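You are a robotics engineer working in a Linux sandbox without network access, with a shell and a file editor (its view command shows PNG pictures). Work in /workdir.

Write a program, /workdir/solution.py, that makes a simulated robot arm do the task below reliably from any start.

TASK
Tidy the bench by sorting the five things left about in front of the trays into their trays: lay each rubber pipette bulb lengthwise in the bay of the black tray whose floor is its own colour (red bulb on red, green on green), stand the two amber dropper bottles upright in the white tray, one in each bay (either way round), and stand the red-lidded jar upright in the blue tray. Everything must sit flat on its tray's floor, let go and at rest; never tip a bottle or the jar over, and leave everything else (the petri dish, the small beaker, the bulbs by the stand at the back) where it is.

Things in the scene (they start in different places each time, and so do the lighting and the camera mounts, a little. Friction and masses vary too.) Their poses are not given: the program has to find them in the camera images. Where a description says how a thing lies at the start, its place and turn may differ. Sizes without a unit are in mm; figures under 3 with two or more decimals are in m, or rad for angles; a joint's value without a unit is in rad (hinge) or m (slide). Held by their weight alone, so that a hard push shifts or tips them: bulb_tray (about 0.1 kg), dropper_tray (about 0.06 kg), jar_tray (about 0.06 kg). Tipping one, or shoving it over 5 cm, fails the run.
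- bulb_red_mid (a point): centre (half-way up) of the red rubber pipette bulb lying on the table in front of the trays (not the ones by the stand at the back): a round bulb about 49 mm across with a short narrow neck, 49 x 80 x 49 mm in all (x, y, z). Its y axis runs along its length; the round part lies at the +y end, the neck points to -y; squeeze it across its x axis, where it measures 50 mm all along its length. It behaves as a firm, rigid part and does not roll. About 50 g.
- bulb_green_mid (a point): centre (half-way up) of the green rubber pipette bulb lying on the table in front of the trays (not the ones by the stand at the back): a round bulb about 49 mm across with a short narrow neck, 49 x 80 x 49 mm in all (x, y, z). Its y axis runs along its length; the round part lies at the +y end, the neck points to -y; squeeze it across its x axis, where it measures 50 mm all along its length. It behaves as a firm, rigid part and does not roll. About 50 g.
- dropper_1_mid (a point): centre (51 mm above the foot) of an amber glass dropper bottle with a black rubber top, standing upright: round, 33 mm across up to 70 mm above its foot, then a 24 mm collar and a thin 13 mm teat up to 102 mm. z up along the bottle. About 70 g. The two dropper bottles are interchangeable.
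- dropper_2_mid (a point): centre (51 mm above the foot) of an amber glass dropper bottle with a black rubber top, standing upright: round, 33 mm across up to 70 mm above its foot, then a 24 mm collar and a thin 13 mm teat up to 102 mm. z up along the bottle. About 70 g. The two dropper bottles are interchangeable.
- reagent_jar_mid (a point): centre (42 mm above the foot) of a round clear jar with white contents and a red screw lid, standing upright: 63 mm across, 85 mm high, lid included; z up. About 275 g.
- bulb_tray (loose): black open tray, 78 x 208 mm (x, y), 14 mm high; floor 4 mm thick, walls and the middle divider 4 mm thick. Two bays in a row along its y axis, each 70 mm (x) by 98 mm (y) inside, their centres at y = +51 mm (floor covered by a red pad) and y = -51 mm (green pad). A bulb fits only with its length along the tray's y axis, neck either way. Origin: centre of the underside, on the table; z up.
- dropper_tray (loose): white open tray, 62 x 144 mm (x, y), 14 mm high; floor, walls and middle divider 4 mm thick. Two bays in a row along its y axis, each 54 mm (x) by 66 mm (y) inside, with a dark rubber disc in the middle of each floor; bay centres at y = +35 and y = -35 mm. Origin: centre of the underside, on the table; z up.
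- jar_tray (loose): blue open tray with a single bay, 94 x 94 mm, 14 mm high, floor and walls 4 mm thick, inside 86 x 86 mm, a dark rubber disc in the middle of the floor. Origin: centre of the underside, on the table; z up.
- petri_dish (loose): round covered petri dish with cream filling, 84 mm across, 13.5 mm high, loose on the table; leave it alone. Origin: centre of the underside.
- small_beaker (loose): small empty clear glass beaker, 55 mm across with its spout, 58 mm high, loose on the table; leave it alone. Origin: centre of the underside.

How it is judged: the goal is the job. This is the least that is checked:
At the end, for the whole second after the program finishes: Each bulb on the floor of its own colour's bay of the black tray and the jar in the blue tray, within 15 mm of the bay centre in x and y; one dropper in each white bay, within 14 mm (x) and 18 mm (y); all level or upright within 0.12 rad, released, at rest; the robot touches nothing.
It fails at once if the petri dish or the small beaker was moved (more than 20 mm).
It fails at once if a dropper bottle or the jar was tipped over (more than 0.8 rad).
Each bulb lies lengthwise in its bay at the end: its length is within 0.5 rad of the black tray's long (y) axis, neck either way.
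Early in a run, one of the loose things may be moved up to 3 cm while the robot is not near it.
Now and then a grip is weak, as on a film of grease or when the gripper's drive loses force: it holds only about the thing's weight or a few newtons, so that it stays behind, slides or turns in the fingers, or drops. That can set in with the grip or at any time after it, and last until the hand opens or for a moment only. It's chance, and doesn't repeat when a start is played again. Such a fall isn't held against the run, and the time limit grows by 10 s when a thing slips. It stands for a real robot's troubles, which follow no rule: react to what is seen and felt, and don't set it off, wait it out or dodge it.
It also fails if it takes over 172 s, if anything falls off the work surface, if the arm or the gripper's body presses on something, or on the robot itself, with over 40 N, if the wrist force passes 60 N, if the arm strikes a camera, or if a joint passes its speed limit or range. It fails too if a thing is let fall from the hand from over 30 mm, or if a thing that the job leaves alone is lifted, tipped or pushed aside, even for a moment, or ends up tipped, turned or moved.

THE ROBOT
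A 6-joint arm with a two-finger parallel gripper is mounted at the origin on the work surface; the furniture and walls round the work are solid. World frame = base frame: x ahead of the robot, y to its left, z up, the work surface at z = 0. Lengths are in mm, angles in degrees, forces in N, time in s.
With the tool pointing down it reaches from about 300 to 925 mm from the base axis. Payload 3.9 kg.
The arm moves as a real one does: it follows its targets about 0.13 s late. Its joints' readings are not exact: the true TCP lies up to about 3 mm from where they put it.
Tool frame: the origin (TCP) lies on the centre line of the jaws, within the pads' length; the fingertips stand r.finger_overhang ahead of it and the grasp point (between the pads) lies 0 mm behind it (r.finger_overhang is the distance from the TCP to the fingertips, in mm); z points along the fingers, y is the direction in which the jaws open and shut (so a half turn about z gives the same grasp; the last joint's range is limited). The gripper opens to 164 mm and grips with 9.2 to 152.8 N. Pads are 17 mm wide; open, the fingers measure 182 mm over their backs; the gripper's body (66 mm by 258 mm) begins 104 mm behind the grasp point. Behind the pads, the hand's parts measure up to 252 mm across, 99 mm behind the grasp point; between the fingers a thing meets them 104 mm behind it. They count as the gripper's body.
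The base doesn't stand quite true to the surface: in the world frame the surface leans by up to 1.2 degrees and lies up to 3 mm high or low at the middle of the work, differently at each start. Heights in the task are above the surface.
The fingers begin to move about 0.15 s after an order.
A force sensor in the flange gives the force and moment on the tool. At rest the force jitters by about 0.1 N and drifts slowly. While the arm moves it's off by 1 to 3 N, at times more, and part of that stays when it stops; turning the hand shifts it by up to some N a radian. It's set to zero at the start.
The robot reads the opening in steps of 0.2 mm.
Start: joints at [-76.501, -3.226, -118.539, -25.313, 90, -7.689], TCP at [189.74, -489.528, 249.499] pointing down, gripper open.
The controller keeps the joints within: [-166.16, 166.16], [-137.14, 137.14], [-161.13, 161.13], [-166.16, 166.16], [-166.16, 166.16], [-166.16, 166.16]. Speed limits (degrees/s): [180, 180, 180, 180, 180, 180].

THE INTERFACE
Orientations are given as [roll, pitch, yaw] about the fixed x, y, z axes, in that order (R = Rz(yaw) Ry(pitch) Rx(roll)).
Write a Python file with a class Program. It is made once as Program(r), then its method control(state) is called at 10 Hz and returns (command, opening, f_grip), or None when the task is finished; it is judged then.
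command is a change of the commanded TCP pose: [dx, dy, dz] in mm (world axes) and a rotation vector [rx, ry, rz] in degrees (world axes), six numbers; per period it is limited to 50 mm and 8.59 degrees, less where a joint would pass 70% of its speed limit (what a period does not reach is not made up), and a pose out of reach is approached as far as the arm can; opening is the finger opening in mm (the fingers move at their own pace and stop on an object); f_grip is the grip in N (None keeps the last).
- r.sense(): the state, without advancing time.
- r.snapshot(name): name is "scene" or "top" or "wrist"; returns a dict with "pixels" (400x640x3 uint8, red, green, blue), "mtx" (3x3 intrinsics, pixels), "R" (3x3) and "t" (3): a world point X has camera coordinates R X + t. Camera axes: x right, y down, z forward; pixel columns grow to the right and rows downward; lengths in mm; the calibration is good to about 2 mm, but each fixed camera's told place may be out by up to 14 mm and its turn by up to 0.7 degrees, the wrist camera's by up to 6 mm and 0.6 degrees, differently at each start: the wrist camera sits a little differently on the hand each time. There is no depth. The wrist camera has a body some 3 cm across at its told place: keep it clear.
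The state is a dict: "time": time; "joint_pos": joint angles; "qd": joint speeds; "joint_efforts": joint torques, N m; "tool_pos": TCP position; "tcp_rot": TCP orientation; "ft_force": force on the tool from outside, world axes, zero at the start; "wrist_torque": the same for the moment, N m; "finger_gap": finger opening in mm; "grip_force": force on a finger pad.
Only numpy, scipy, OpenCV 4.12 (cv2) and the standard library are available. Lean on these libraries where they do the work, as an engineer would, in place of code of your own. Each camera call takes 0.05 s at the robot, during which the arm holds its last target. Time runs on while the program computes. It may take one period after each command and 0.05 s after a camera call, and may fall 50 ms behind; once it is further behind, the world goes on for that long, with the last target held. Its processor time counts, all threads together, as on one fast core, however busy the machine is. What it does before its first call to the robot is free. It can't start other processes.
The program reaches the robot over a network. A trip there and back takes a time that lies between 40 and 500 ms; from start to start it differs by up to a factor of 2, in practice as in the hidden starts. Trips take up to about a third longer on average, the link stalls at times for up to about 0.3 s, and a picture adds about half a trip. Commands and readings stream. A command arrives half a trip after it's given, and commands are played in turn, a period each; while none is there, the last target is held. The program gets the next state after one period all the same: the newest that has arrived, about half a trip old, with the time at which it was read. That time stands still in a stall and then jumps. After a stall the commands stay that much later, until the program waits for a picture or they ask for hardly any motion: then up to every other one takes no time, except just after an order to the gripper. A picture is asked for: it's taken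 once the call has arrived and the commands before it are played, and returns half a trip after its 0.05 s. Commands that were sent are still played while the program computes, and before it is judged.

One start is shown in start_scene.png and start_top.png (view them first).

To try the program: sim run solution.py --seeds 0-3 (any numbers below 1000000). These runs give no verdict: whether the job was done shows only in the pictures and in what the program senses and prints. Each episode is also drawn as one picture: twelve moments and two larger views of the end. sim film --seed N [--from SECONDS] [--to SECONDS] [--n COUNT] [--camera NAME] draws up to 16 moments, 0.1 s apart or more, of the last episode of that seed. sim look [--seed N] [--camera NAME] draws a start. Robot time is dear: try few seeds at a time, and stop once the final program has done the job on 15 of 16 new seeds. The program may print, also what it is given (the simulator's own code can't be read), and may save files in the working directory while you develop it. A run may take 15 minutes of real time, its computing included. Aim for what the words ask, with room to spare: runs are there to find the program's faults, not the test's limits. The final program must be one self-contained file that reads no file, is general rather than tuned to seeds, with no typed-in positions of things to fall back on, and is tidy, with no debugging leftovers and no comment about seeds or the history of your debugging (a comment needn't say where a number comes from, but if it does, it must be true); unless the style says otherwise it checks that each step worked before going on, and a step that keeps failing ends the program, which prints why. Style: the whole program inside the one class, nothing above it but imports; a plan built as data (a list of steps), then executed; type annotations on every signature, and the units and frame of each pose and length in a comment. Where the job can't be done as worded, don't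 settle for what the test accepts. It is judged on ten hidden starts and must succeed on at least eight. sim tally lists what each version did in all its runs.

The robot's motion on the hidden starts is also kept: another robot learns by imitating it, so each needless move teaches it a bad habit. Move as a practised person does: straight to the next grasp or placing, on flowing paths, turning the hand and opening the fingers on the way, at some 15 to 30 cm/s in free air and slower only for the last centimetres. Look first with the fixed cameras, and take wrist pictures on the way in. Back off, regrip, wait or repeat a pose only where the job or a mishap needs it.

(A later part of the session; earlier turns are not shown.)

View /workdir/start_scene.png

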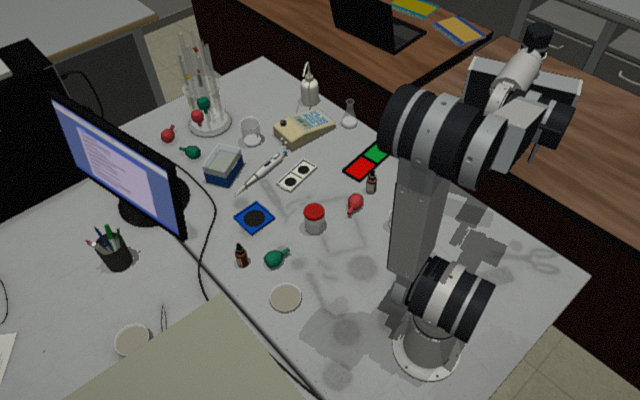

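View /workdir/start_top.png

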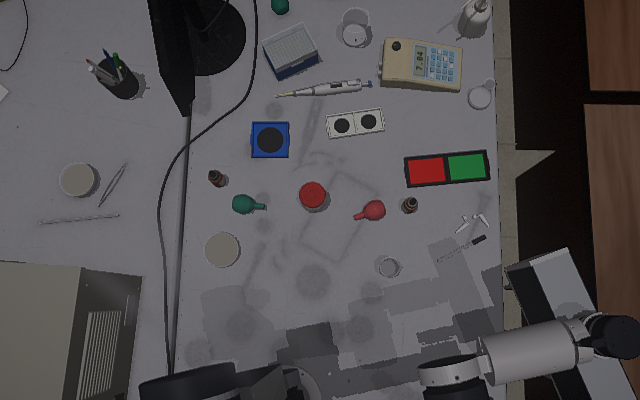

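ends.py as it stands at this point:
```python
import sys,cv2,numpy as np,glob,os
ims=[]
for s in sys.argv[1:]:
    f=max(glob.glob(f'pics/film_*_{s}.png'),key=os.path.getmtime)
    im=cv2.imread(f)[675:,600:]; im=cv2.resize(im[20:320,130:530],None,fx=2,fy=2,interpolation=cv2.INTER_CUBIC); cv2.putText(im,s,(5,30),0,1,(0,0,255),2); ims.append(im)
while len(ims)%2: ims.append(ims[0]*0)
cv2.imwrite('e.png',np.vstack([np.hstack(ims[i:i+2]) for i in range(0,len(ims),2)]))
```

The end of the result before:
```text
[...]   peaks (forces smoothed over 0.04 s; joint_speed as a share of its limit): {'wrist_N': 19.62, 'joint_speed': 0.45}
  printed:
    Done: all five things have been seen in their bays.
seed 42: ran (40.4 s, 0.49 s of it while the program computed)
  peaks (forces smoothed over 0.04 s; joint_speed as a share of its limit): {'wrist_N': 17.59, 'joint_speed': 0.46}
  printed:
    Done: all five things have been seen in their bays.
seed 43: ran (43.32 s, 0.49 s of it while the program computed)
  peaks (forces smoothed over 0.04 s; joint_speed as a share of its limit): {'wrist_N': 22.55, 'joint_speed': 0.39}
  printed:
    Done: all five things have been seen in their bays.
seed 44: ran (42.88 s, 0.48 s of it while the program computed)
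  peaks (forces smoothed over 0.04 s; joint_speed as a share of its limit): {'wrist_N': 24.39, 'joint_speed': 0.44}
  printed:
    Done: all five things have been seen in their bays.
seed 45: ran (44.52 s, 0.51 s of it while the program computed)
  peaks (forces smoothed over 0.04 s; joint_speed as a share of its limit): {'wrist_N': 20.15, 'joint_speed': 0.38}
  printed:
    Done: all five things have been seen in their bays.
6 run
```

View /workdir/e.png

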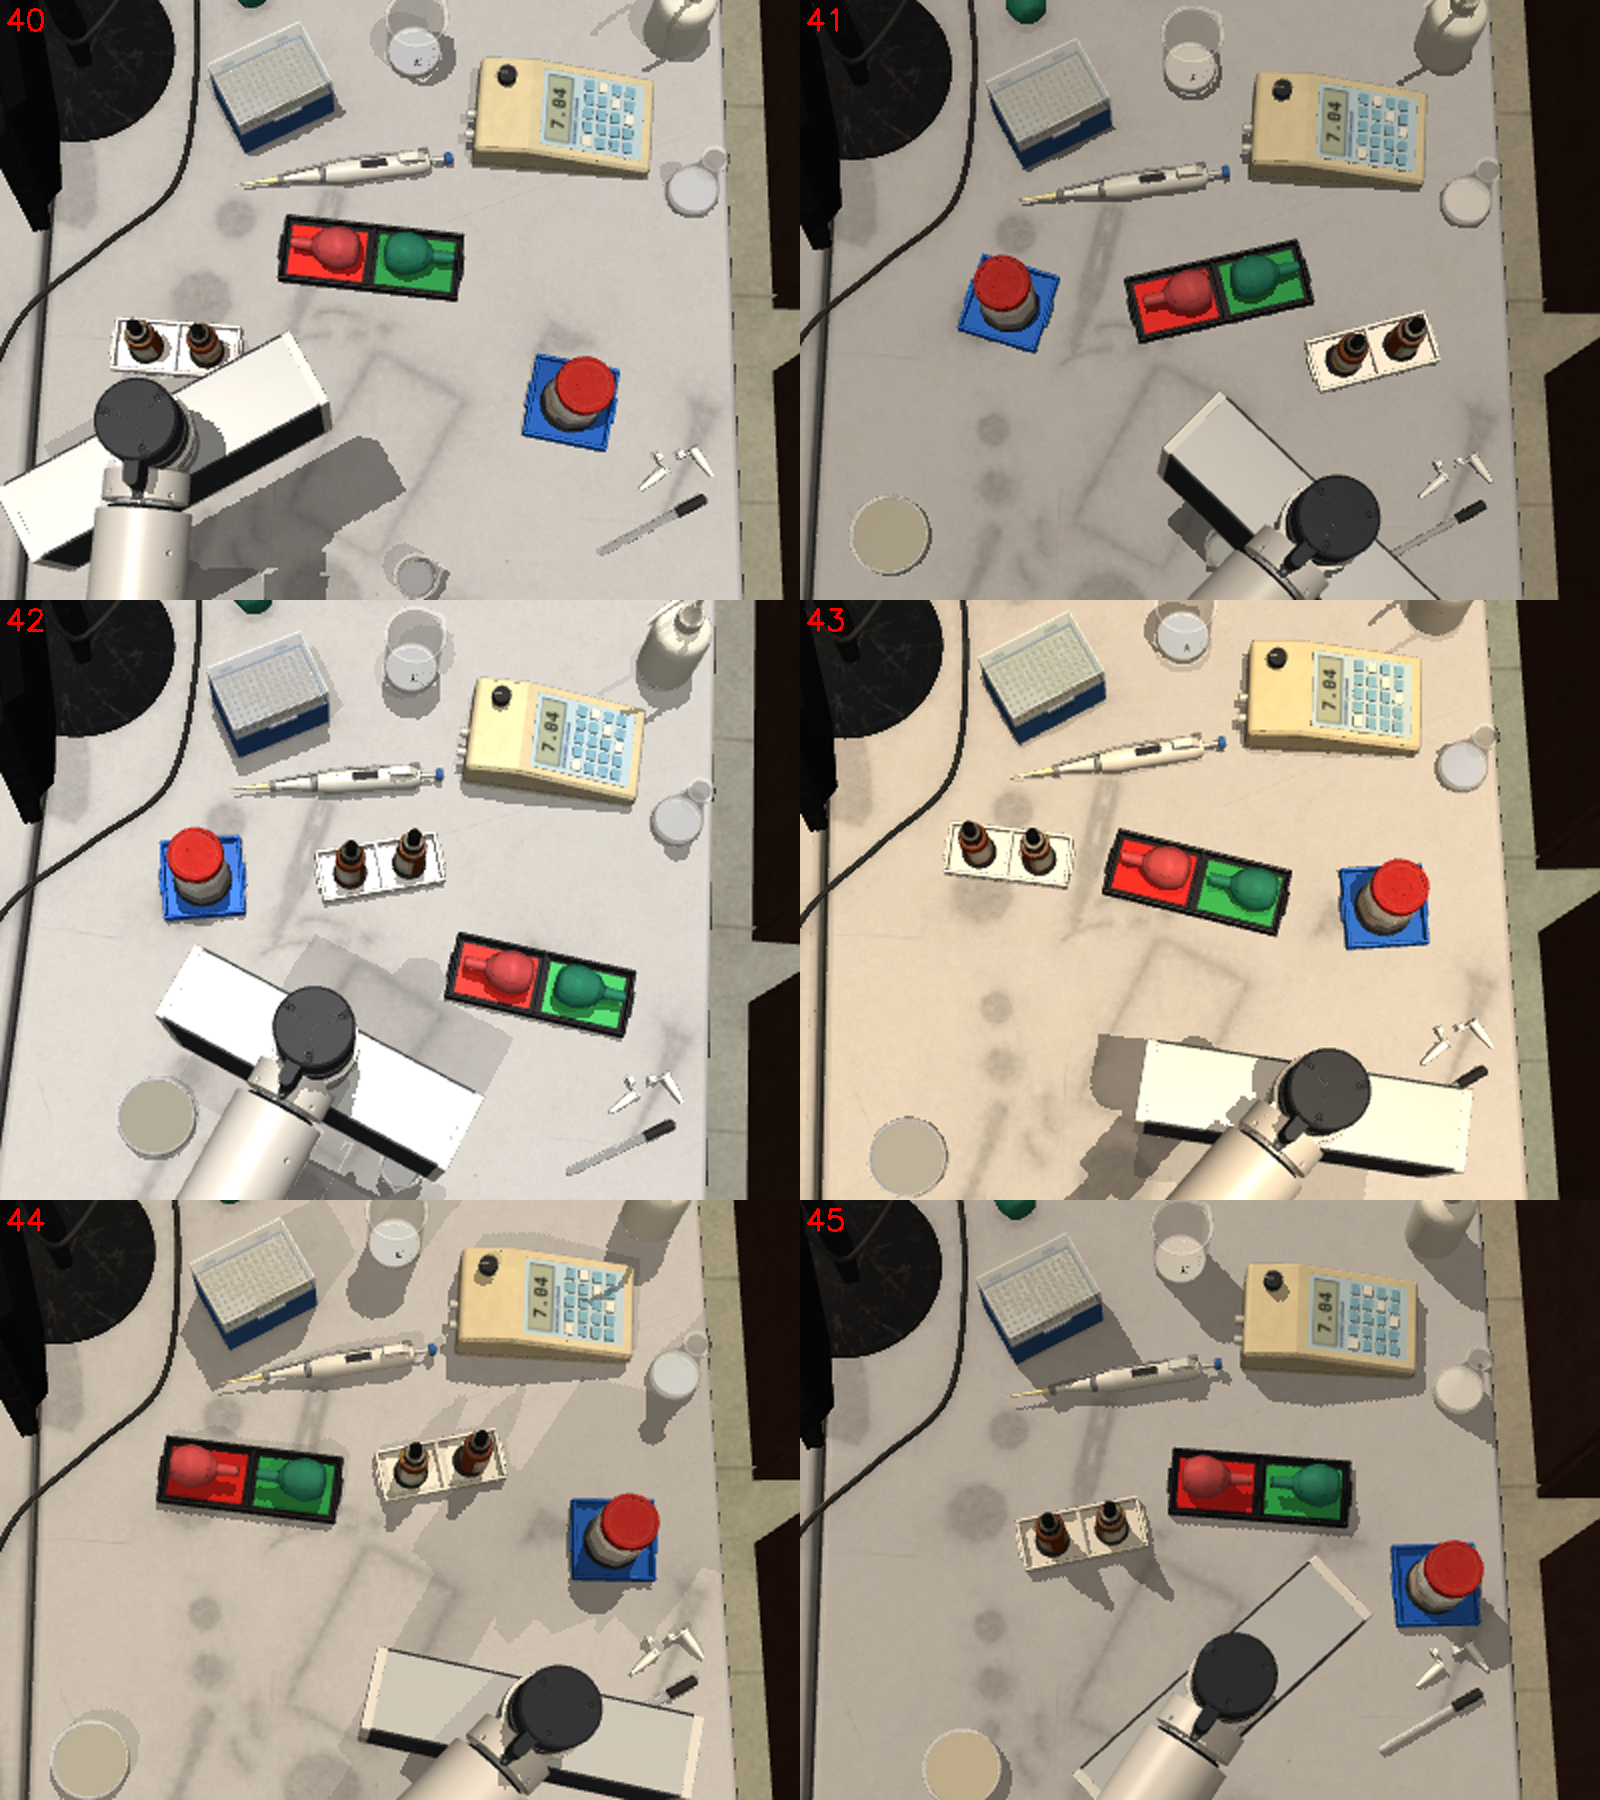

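```bash
cd /workdir && sim run solution.py --seeds 46-50 | grep -v drawn && python3 ends.py 46 47 48 49 50
```

View /workdir/e.png

```bash
cd /workdir && f=$(sim film --seed 44 --from 2 --to 42 --n 16 --camera wrist | awk '{print $2}'); cp $f w44.png
```

View /workdir/w44.png

```text
seed 46: ran (40.38 s, 0.47 s of it while the program computed)
  peaks (forces smoothed over 0.04 s; joint_speed as a share of its limit): {'wrist_N': 22.55, 'joint_speed': 0.49}
  printed:
    Done: all five things have been seen in their bays.
seed 47: ran (45.24 s, 0.48 s of it while the program computed)
  peaks (forces smoothed over 0.04 s; joint_speed as a share of its limit): {'wrist_N': 23.19, 'joint_speed': 0.44}
  printed:
    Done: all five things have been seen in their bays.
seed 48: ran (41.35 s, 0.49 s of it while the program computed)
  peaks (forces smoothed over 0.04 s; joint_speed as a share of its limit): {'wrist_N': 15.98, 'joint_speed': 0.32}
  printed:
    Done: all five things have been seen in their bays.
seed 49: ran (41.28 s, 0.42 s of it while the program computed)
  peaks (forces smoothed over 0.04 s; joint_speed as a share of its limit): {'wrist_N': 20.68, 'joint_speed': 0.42}
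  printed:
    Done: all five things have been seen in their bays.
seed 50: ran (42.48 s, 0.49 s of it while the program computed)
  peaks (forces smoothed over 0.04 s; joint_speed as a share of its limit): {'wrist_N': 13.64, 'joint_speed': 0.47}
  printed:
    Done: all five things have been seen in their bays.
5 run
```

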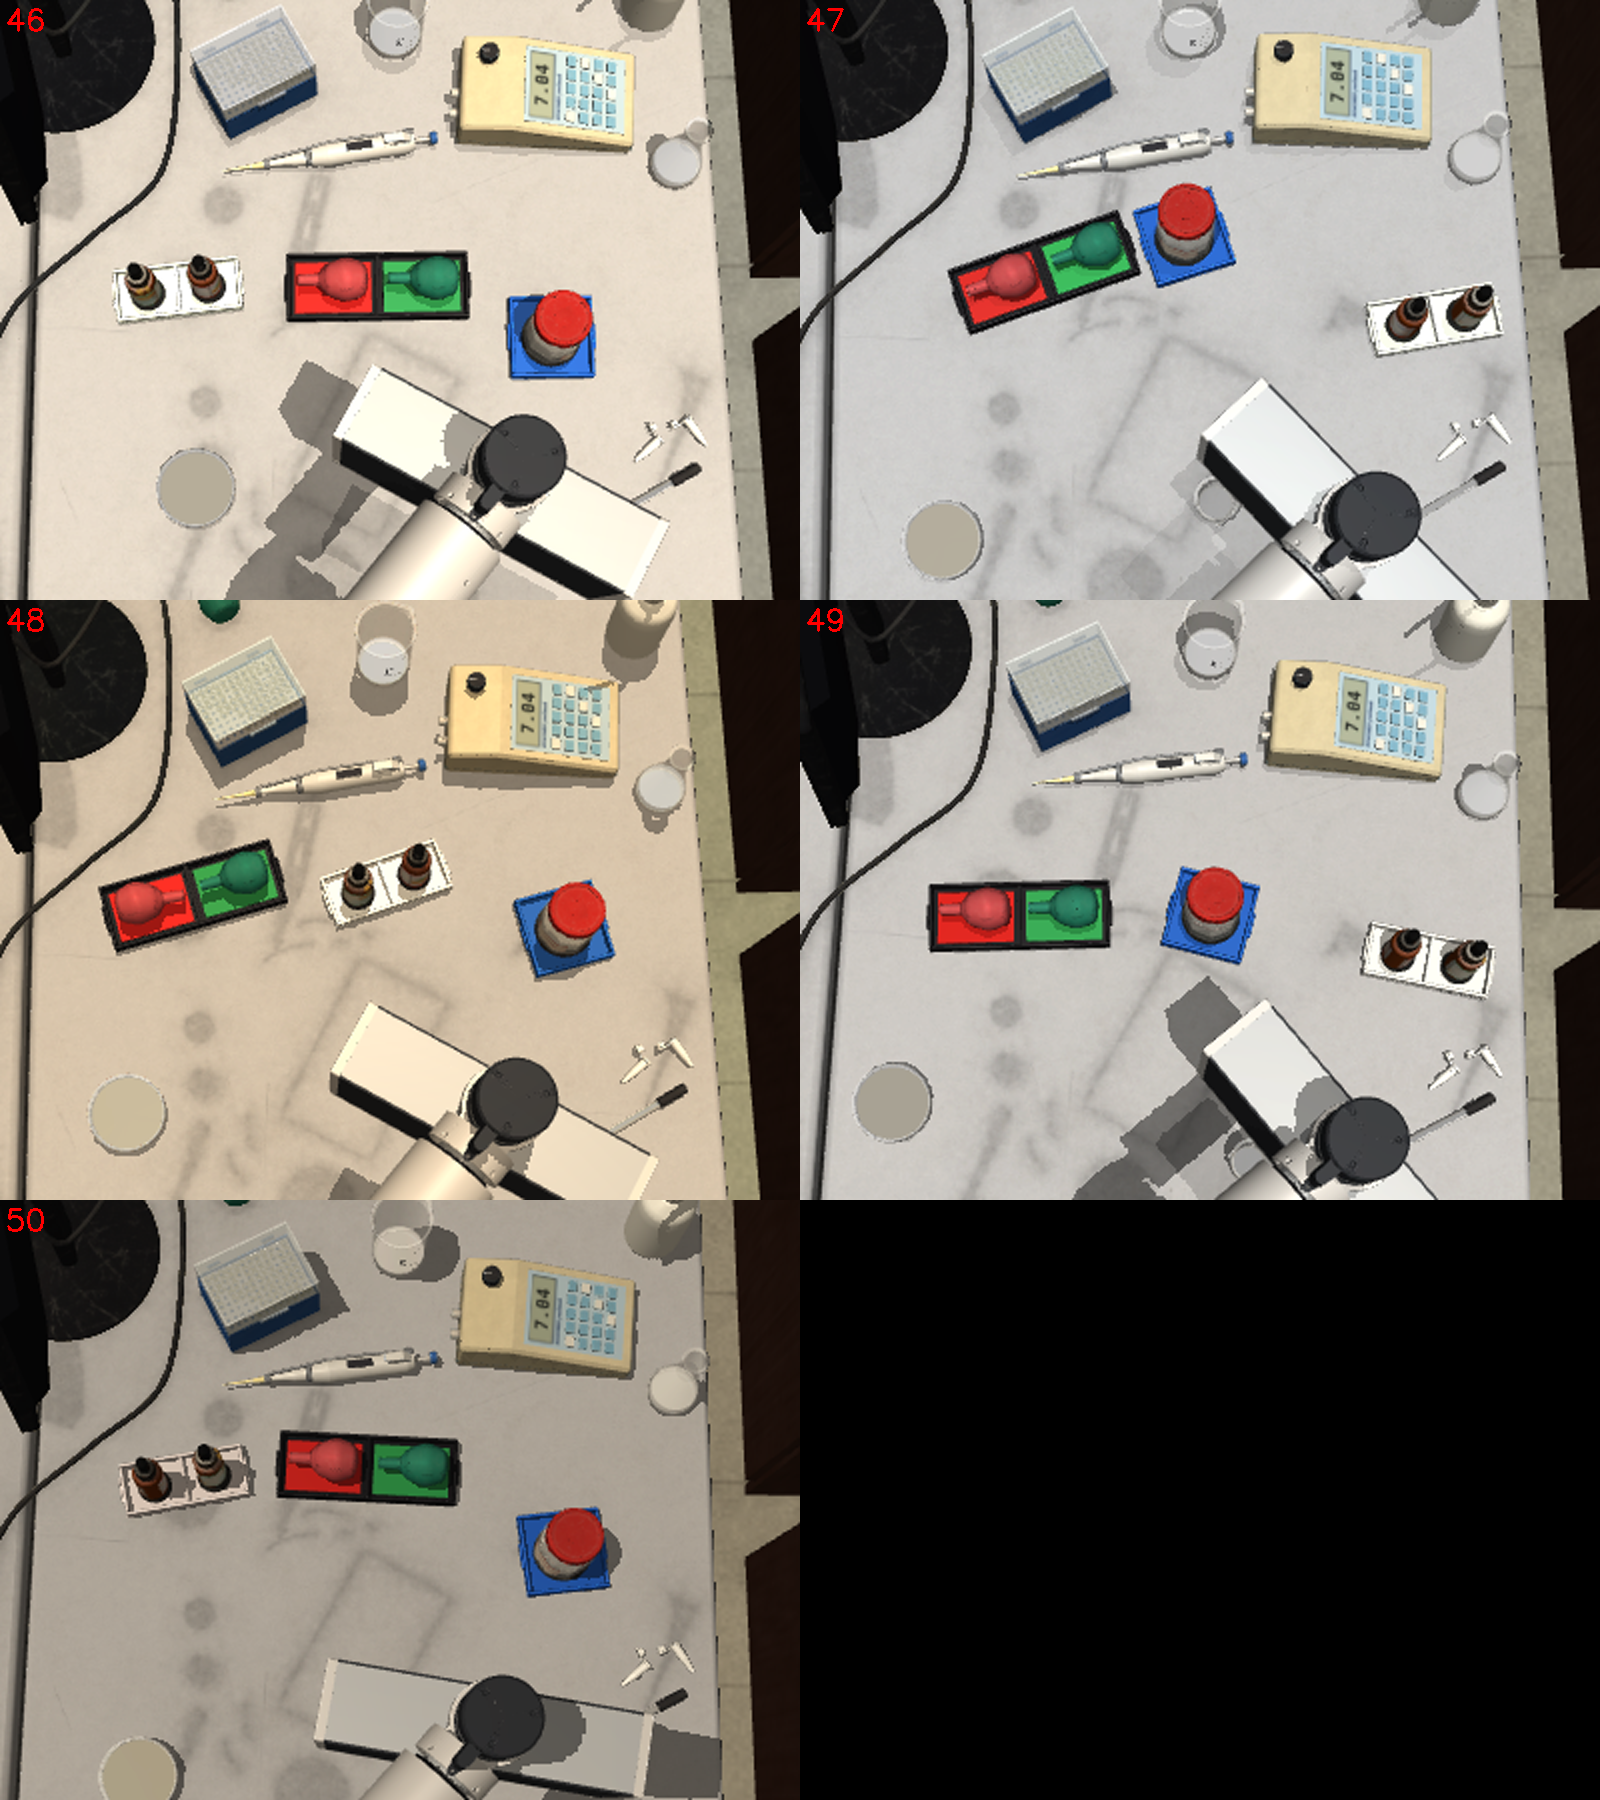

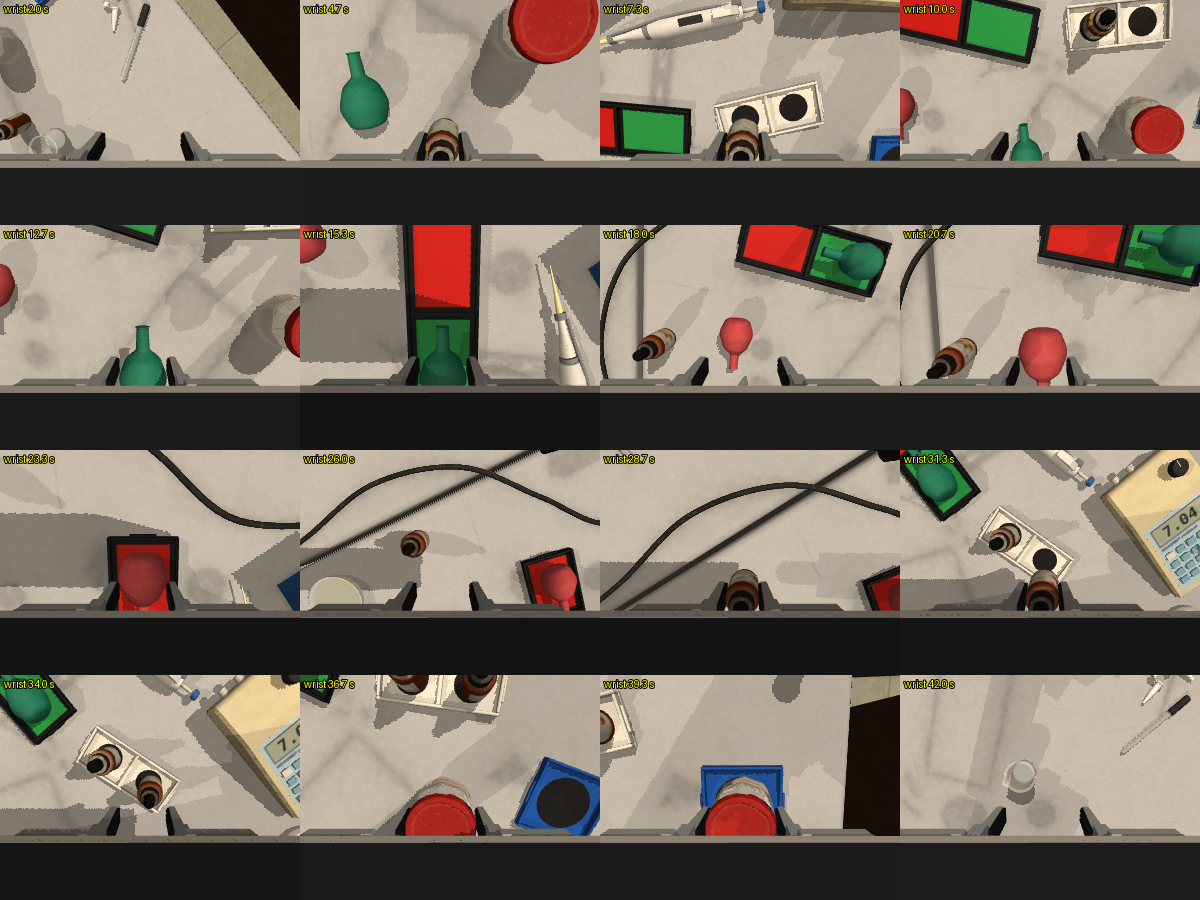

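```bash
cd /workdir && sim run solution.py --seeds 51-55 | grep -v drawn && python3 ends.py 51 52 53 54 55; sim tally | tail -6
```

View /workdir/e.png

```text
seed 51: ran (58.1 s, 1.02 s of it while the program computed)
  peaks (forces smoothed over 0.04 s; joint_speed as a share of its limit): {'wrist_N': 20.26, 'joint_speed': 0.36}
  printed:
    At 43.9 s the red bulb is not in its bay.
    At 47.4 s the black tray is not where it was.
    Done: all five things have been seen in their bays.
seed 52: ran (46.15 s, 0.48 s of it while the program computed)
  peaks (forces smoothed over 0.04 s; joint_speed as a share of its limit): {'wrist_N': 18.69, 'joint_speed': 0.37}
  printed:
    At 36.5 s the jar slipped in the fingers.
    Done: all five things have been seen in their bays.
seed 53: ran (49.41 s, 0.49 s of it while the program computed)
  peaks (forces smoothed over 0.04 s; joint_speed as a share of its limit): {'wrist_N': 14.58, 'joint_speed': 0.43}
  printed:
    At 14.2 s the red bulb slipped in the fingers.
    Done: all five things have been seen in their bays.
seed 54: ran (42.24 s, 0.49 s of it while the program computed)
  peaks (forces smoothed over 0.04 s; joint_speed as a share of its limit): {'wrist_N': 15.02, 'joint_speed': 0.36}
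  printed:
    Done: all five things have been seen in their bays.
seed 55: ran (44.19 s, 0.42 s of it while the program computed)
  peaks (forces smoothed over 0.04 s; joint_speed as a share of its limit): {'wrist_N': 18.22, 'joint_speed': 0.33}
  printed:
    Done: all five things have been seen in their bays.
5 run
version 14, inj.py: 1 runs, on seeds 13; peak wrist force 4 N, highest fall 76 mm, largest shift of a thing to be left alone 0 mm
version 15, inj.py: 1 runs, on seeds 13; peak wrist force 28 N, highest fall 66 mm, largest shift of a thing to be left alone 0 mm
version 16, dev.py: 4 runs, on seeds 20-23; peak wrist force 26 N, highest fall 0 mm, largest shift of a thing to be left alone 0 mm
version 17, dev.py: 6 runs, on seeds 30-35; peak wrist force 23 N, highest fall 0 mm, largest shift of a thing to be left alone 0 mm
version 18, solution.py: 6 runs, on seeds 34-39; peak wrist force 21 N, highest fall 0 mm, largest shift of a thing to be left alone 0 mm
version 19, solution.py as it stands: 16 runs, on seeds 40-55; peak wrist force 24 N, highest fall 4 mm, largest shift of a thing to be left alone 0 mm
```

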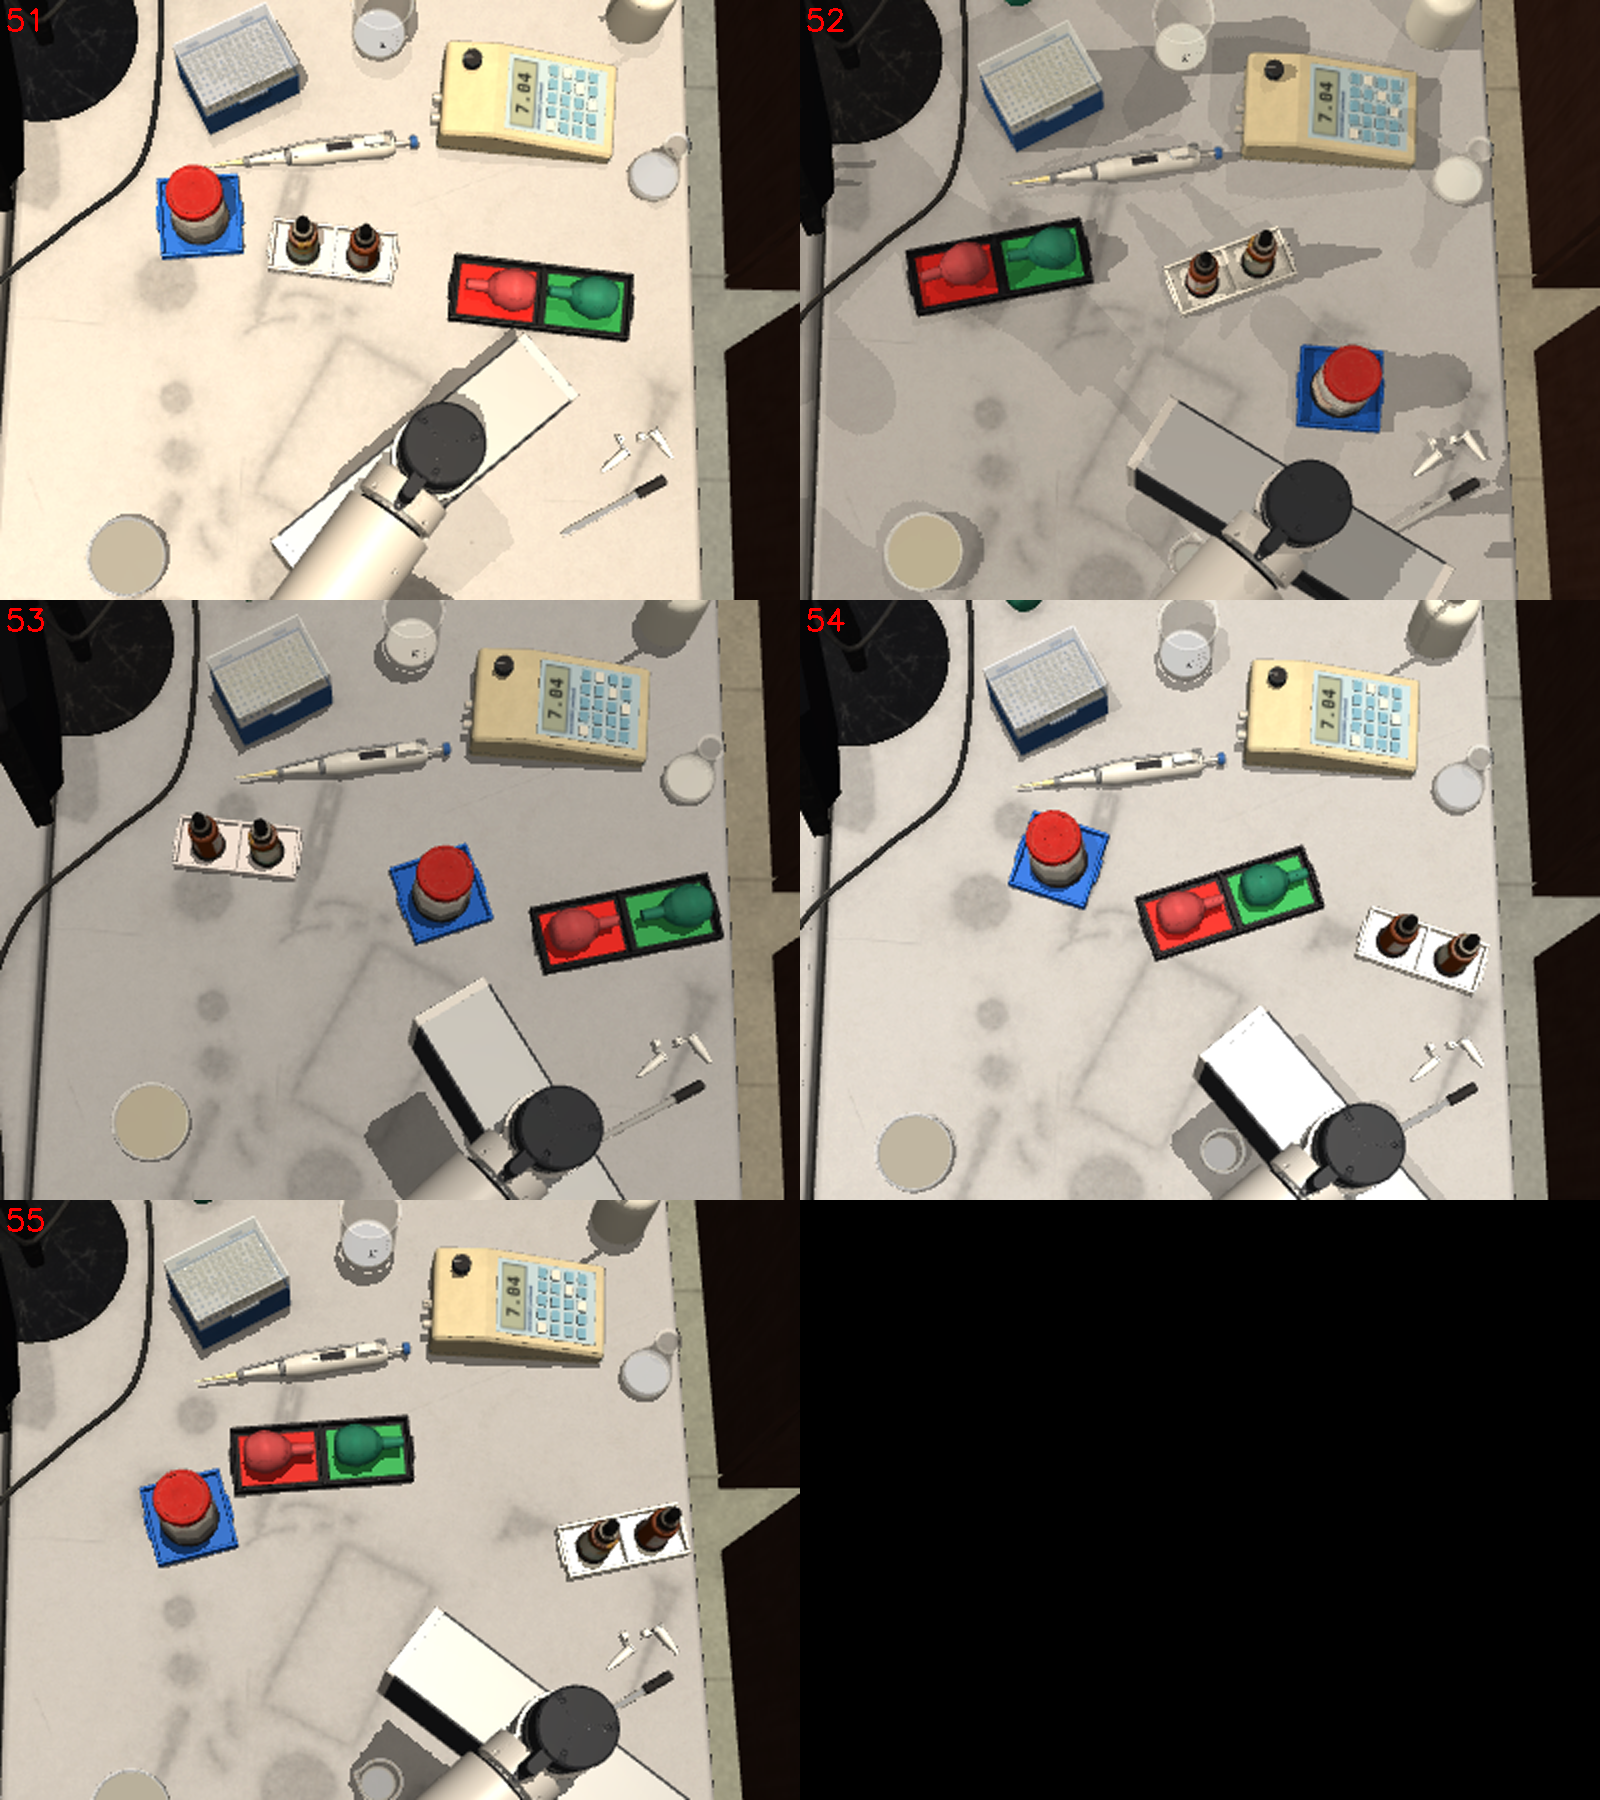

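```bash
cd /workdir && f=$(sim film --seed 51 --from 2 --to 42 --n 16 --camera wrist | awk '{print $2}'); cp $f a51.png; f=$(sim film --seed 51 --from 42.5 --to 57.5 --n 16 --camera wrist | awk '{print $2}'); cp $f b51.png
```

View /workdir/a51.png

View /workdir/b51.png

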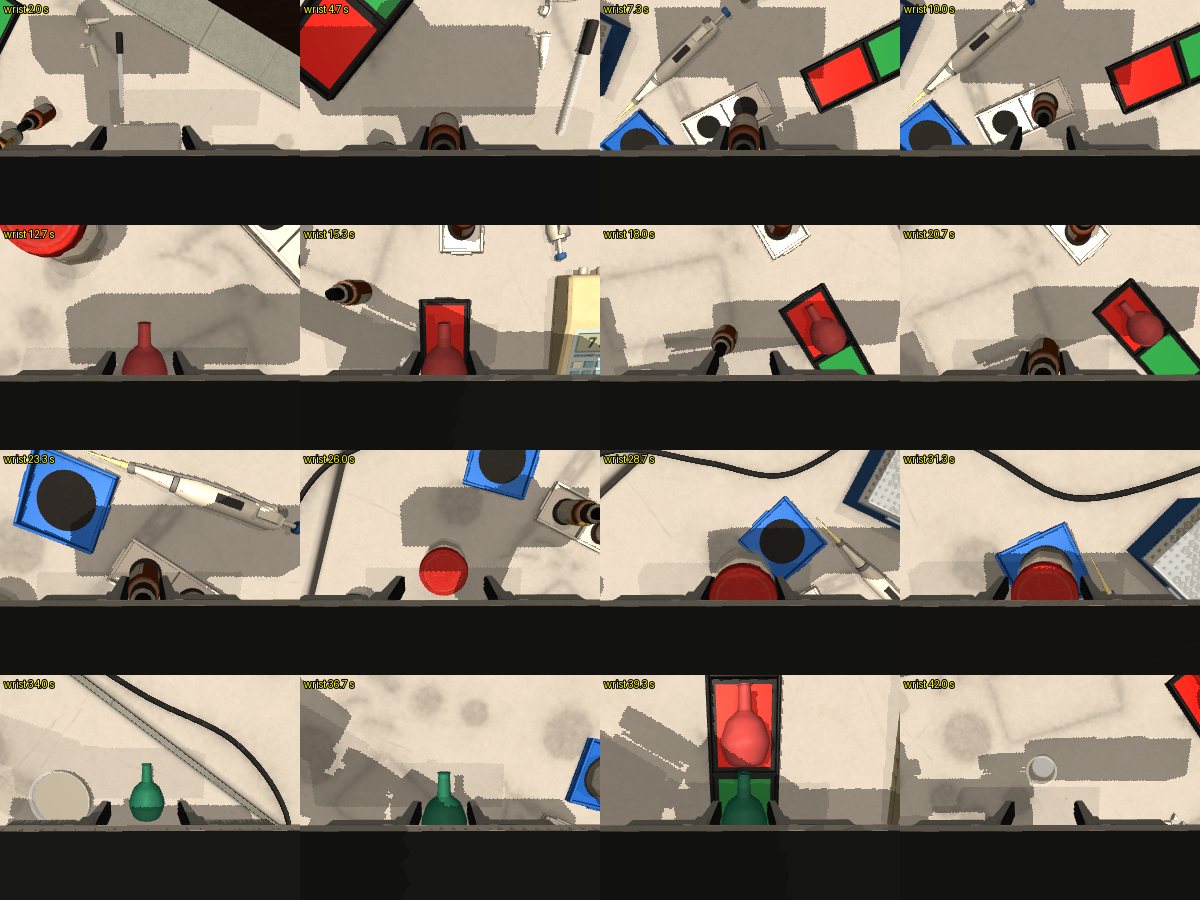

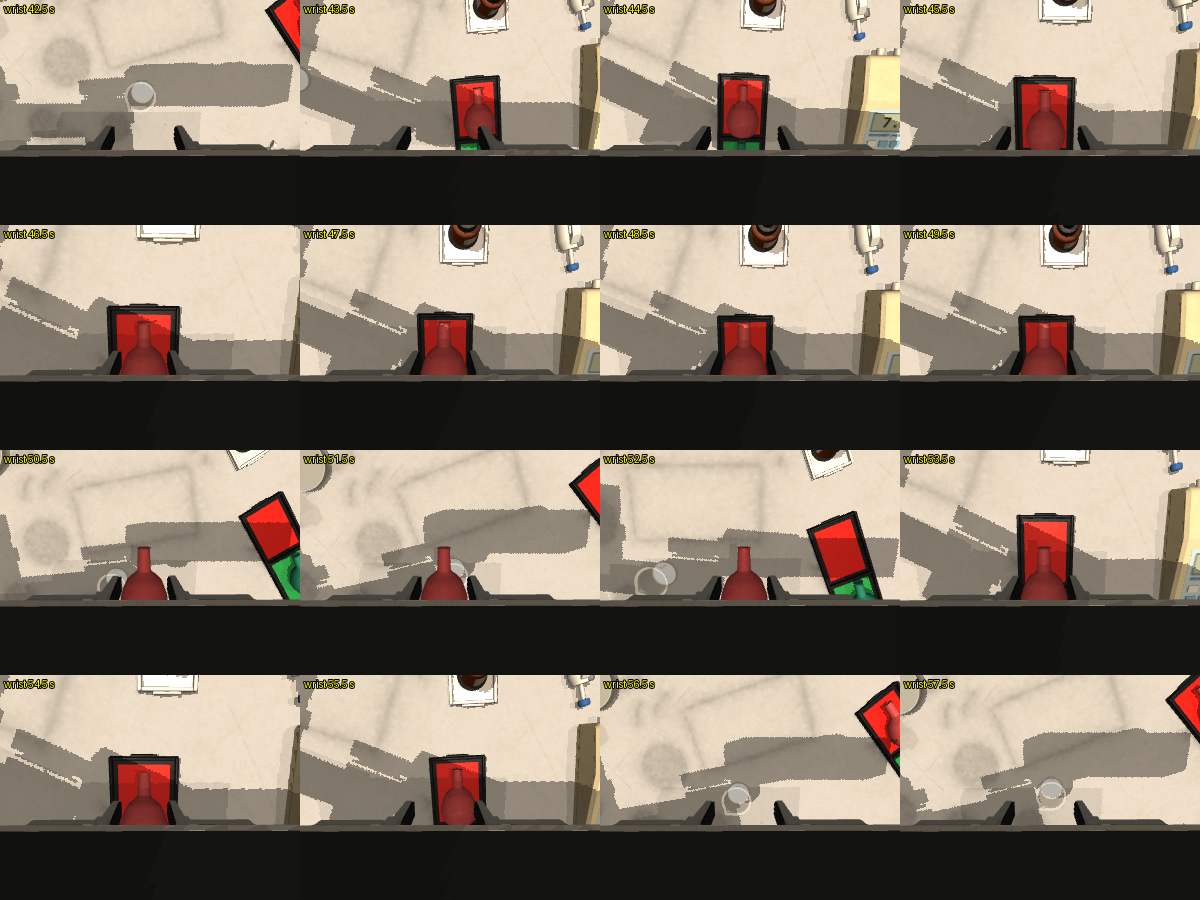

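```bash
cd /workdir && f=$(sim film --seed 51 --from 38.4 --to 41 --n 12 --camera wrist | awk '{print $2}'); cp $f a51.png; python3 - <<'E'
import pickle,glob,numpy as np
np.set_printoptions(precision=1,suppress=True)
for f in sorted(glob.glob('d/r*.pkl')):
    P,L=pickle.load(open(f,'rb'))
    for i,p in enumerate(P):
        if p.get('held') and p['name']=='wrist':
            for n,s,q,fr in p['m']:
                if n=={'r':'black tray','g':'black tray','d':'white tray','j':'blue tray'}[p['held'][0]] and n!='blue tray':
                    pre=p['items'][n][0]
                    old=[pp['items'][n][0] for pp in P[:i] if 'items' in pp][-1]
                    d=complex(*(s-old)[:2])*np.exp(-1j*s[2])
                    full=sum(p['items'][k][1] for k in (('red bulb','green bulb') if n[1]=='l' else ('dropper 1','dropper 2')))
                    print(n,full,f[3:-4],i,f'across {d.real:.1f} along {d.imag:.1f} q{q} seen{fr}')
E
```

View /workdir/a51.png

```text
black tray 0 10798 3 across -0.7 along 0.5 q0.99 seen0.5
white tray 0 10798 5 across -2.7 along 0.1 q1.0 seen0.75
white tray 1 10798 9 across 1.1 along -1.2 q1.0 seen0.29
black tray 1 10798 11 across 0.2 along 0.4 q0.99 seen0.2
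white tray 0 12514 6 across -2.3 along -4.5 q1.0 seen0.94
black tray 0 12514 8 across 0.9 along 0.1 q0.99 seen0.17
white tray 1 12514 10 across -0.2 along 0.4 q1.0 seen0.44
black tray 1 12514 12 across 0.0 along 0.1 q0.99 seen0.34
black tray 0 16779 3 across 20.8 along 2.9 q0.99 seen0.19
white tray 0 16779 7 across -2.4 along -0.2 q1.0 seen0.9
white tray 1 16779 9 across 0.1 along 0.8 q1.0 seen0.52
black tray 1 16779 11 across -2.3 along -0.2 q1.0 seen0.28
white tray 0 18678 6 across -0.4 along 0.2 q1.0 seen0.85
white tray 1 18678 8 across 0.3 along -0.6 q1.0 seen0.46
black tray 0 18678 10 across 1.1 along 0.3 q1.0 seen0.2
black tray 1 18678 12 across -1.0 along -0.5 q1.0 seen0.25
black tray 0 29011 3 across 8.9 along -22.9 q0.99 seen0.19
black tray 1 29011 7 across 1.4 along -2.1 q0.99 seen0.38
white tray 0 29011 9 across 1.6 along -0.4 q1.0 seen0.83
white tray 1 29011 11 across 1.0 along 0.6 q1.0 seen0.4
black tray 0 34849 3 across -16.4 along -4.8 q0.99 seen0.51
white tray 0 34849 5 across -2.7 along -1.0 q1.0 seen0.77
black tray 1 34849 9 across 1.7 along -0.9 q0.99 seen0.23
white tray 1 34849 11 across -0.7 along 0.4 q1.0 seen0.44
white tray 0 35375 3 across 11.5 along 12.8 q1.0 seen0.85
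white tray 1 35375 5 across -0.8 along 0.4 q1.0 seen0.44
black tray 0 35375 7 across 0.9 along 0.3 q0.99 seen0.51
black tray 1 35375 11 across -0.3 along -0.3 q0.97 seen0.21
white tray 0 39389 3 across -0.2 along -1.5 q1.0 seen0.83
black tray 0 39389 7 across -4.8 along 0.9 q0.99 seen0.54
black tray 1 39389 9 across 1.6 along -1.5 q0.99 seen0.2
white tray 1 39389 11 across 0.5 along 0.1 q1.0 seen0.44
black tray 0 40739 3 across 0.8 along 1.0 q0.99 seen0.57
white tray 0 40739 6 across -14.6 along 23.5 q0.97 seen0.15
white tray 1 40739 10 across -3.1 along 0.0 q1.0 seen0.42
black tray 1 40739 12 across -0.4 along -0.5 q0.99 seen0.23
black tray 0 41595 5 across -1.0 along 3.1 q0.97 seen0.61
white tray 0 41595 7 across -1.6 along 0.0 q0.98 seen0.9
black tray 1 41595 9 across -0.4 along -0.9 q0.96 seen0.28
white tray 1 41595 11 across 1.9 along -0.5 q0.98 seen0.35
black tray 0 45020 5 across -0.7 along 1.0 q0.93 seen0.15
white tray 0 45020 7 across -0.3 along 0.5 q0.99 seen0.81
white tray 1 45020 9 across -0.2 along -0.2 q0.99 seen0.38
black tray 1 45020 11 across -2.0 along -0.5 q0.99 seen0.23
black tray 0 49908 3 across 17.0 along 14.4 q0.99 seen0.31
black tray 1 49908 5 across 0.8 along -0.7 q0.99 seen0.35
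white tray 0 49908 9 across -0.8 along 0.2 q1.0 seen0.83
white tray 1 49908 13 across 0.9 along -0.3 q1.0 seen0.42
black tray 0 53509 3 across 12.3 along -21.6 q0.98 seen0.21
white tray 0 53509 5 across -0.5 along -0.9 q0.98 seen0.9
black tray 1 53509 7 across 0.7 along 1.2 q0.98 seen0.34
white tray 1 53509 11 across 0.4 along -0.2 q0.98 seen0.4
white tray 0 53762 3 across 4.2 along -0.5 q1.0 seen0.33
white tray 1 53762 5 across -1.3 along -0.7 q1.0 seen0.29
black tray 0 53762 7 across -1.5 along -1.6 q0.99 seen0.24
black tray 1 53762 11 across -0.5 along -1.2 q0.96 seen0.2
white tray 0 57299 3 across 14.5 along -4.8 q0.99 seen0.48
black tray 0 57299 5 across -10.1 along 20.2 q0.96 seen0.29
white tray 1 57299 7 across -0.6 along -1.1 q0.99 seen0.38
black tray 1 57299 9 across 1.1 along -0.7 q0.99 seen0.3
black tray 0 67992 3 across 4.0 along 1.3 q1.0 seen0.49
white tray 0 67992 5 across -3.3 along 2.9 q1.0 seen0.54
white tray 1 67992 7 across 0.2 along -1.1 q1.0 seen0.46
black tray 1 67992 11 across -0.5 along 1.7 q1.0 seen0.3
white tray 0 71924 5 across -2.4 along 2.1 q1.0 seen0.79
white tray 1 71924 7 across -1.3 along 0.0 q1.0 seen0.42
black tray 0 71924 9 across 1.7 along 2.4 q0.99 seen0.53
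black tray 1 71924 11 across -0.1 along -1.4 q0.99 seen0.23
white tray 0 7477 3 across 3.9 along -4.2 q1.0 seen0.46
white tray 1 7477 5 across -0.5 along 1.0 q1.0 seen0.27
black tray 0 7477 11 across 2.6 along -4.7 q0.99 seen0.54
black tray 1 7477 13 across 4.1 along 0.0 q0.99 seen0.21
black tray 0 75818 3 across 7.8 along 5.4 q0.99 seen0.17
white tray 0 75818 7 across 2.8 along 0.8 q1.0 seen0.85
black tray 1 75818 9 across -1.5 along 0.3 q0.99 seen0.29
white tray 1 75818 11 across 1.1 along -0.6 q1.0 seen0.44
black tray 0 79930 3 across -14.3 along -3.7 q0.98 seen0.56
black tray 0 79930 8 across 0.7 along 0.8 q0.98 seen0.5
white tray 0 79930 10 across 0.0 along -0.9 q0.99 seen0.79
white tray 1 79930 12 across 0.1 along -1.5 q0.99 seen0.44
black tray 1 79930 14 across 0.8 along 1.4 q0.98 seen0.33
black tray 0 90779 3 across 2.4 along 11.2 q0.94 seen0.19
black tray 1 90779 5 across -1.7 along -0.1 q0.99 seen0.33
white tray 0 90779 9 across -1.2 along 2.0 q1.0 seen0.85
white tray 1 90779 11 across 0.7 along -0.4 q1.0 seen0.42
white tray 0 92803 7 across 0.4 along -0.4 q1.0 seen0.85
black tray 0 92803 11 across -0.4 along 0.8 q0.99 seen0.47
black tray 1 92803 13 across 0.6 along -0.3 q0.98 seen0.21
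black tray 1 92803 14 across 1.5 along -0.2 q0.99 seen0.17
white tray 1 92803 16 across 1.1 along 0.6 q1.0 seen0.4
black tray 1 92803 21 across 0.9 along -0.1 q0.98 seen0.19
black tray 0 94926 3 across 6.0 along 3.7 q0.99 seen0.46
white tray 0 94926 5 across 0.9 along -3.3 q1.0 seen0.83
white tray 1 94926 7 across -1.4 along 0.4 q1.0 seen0.42
black tray 1 94926 9 across 0.6 along -0.2 q0.99 seen0.19
```

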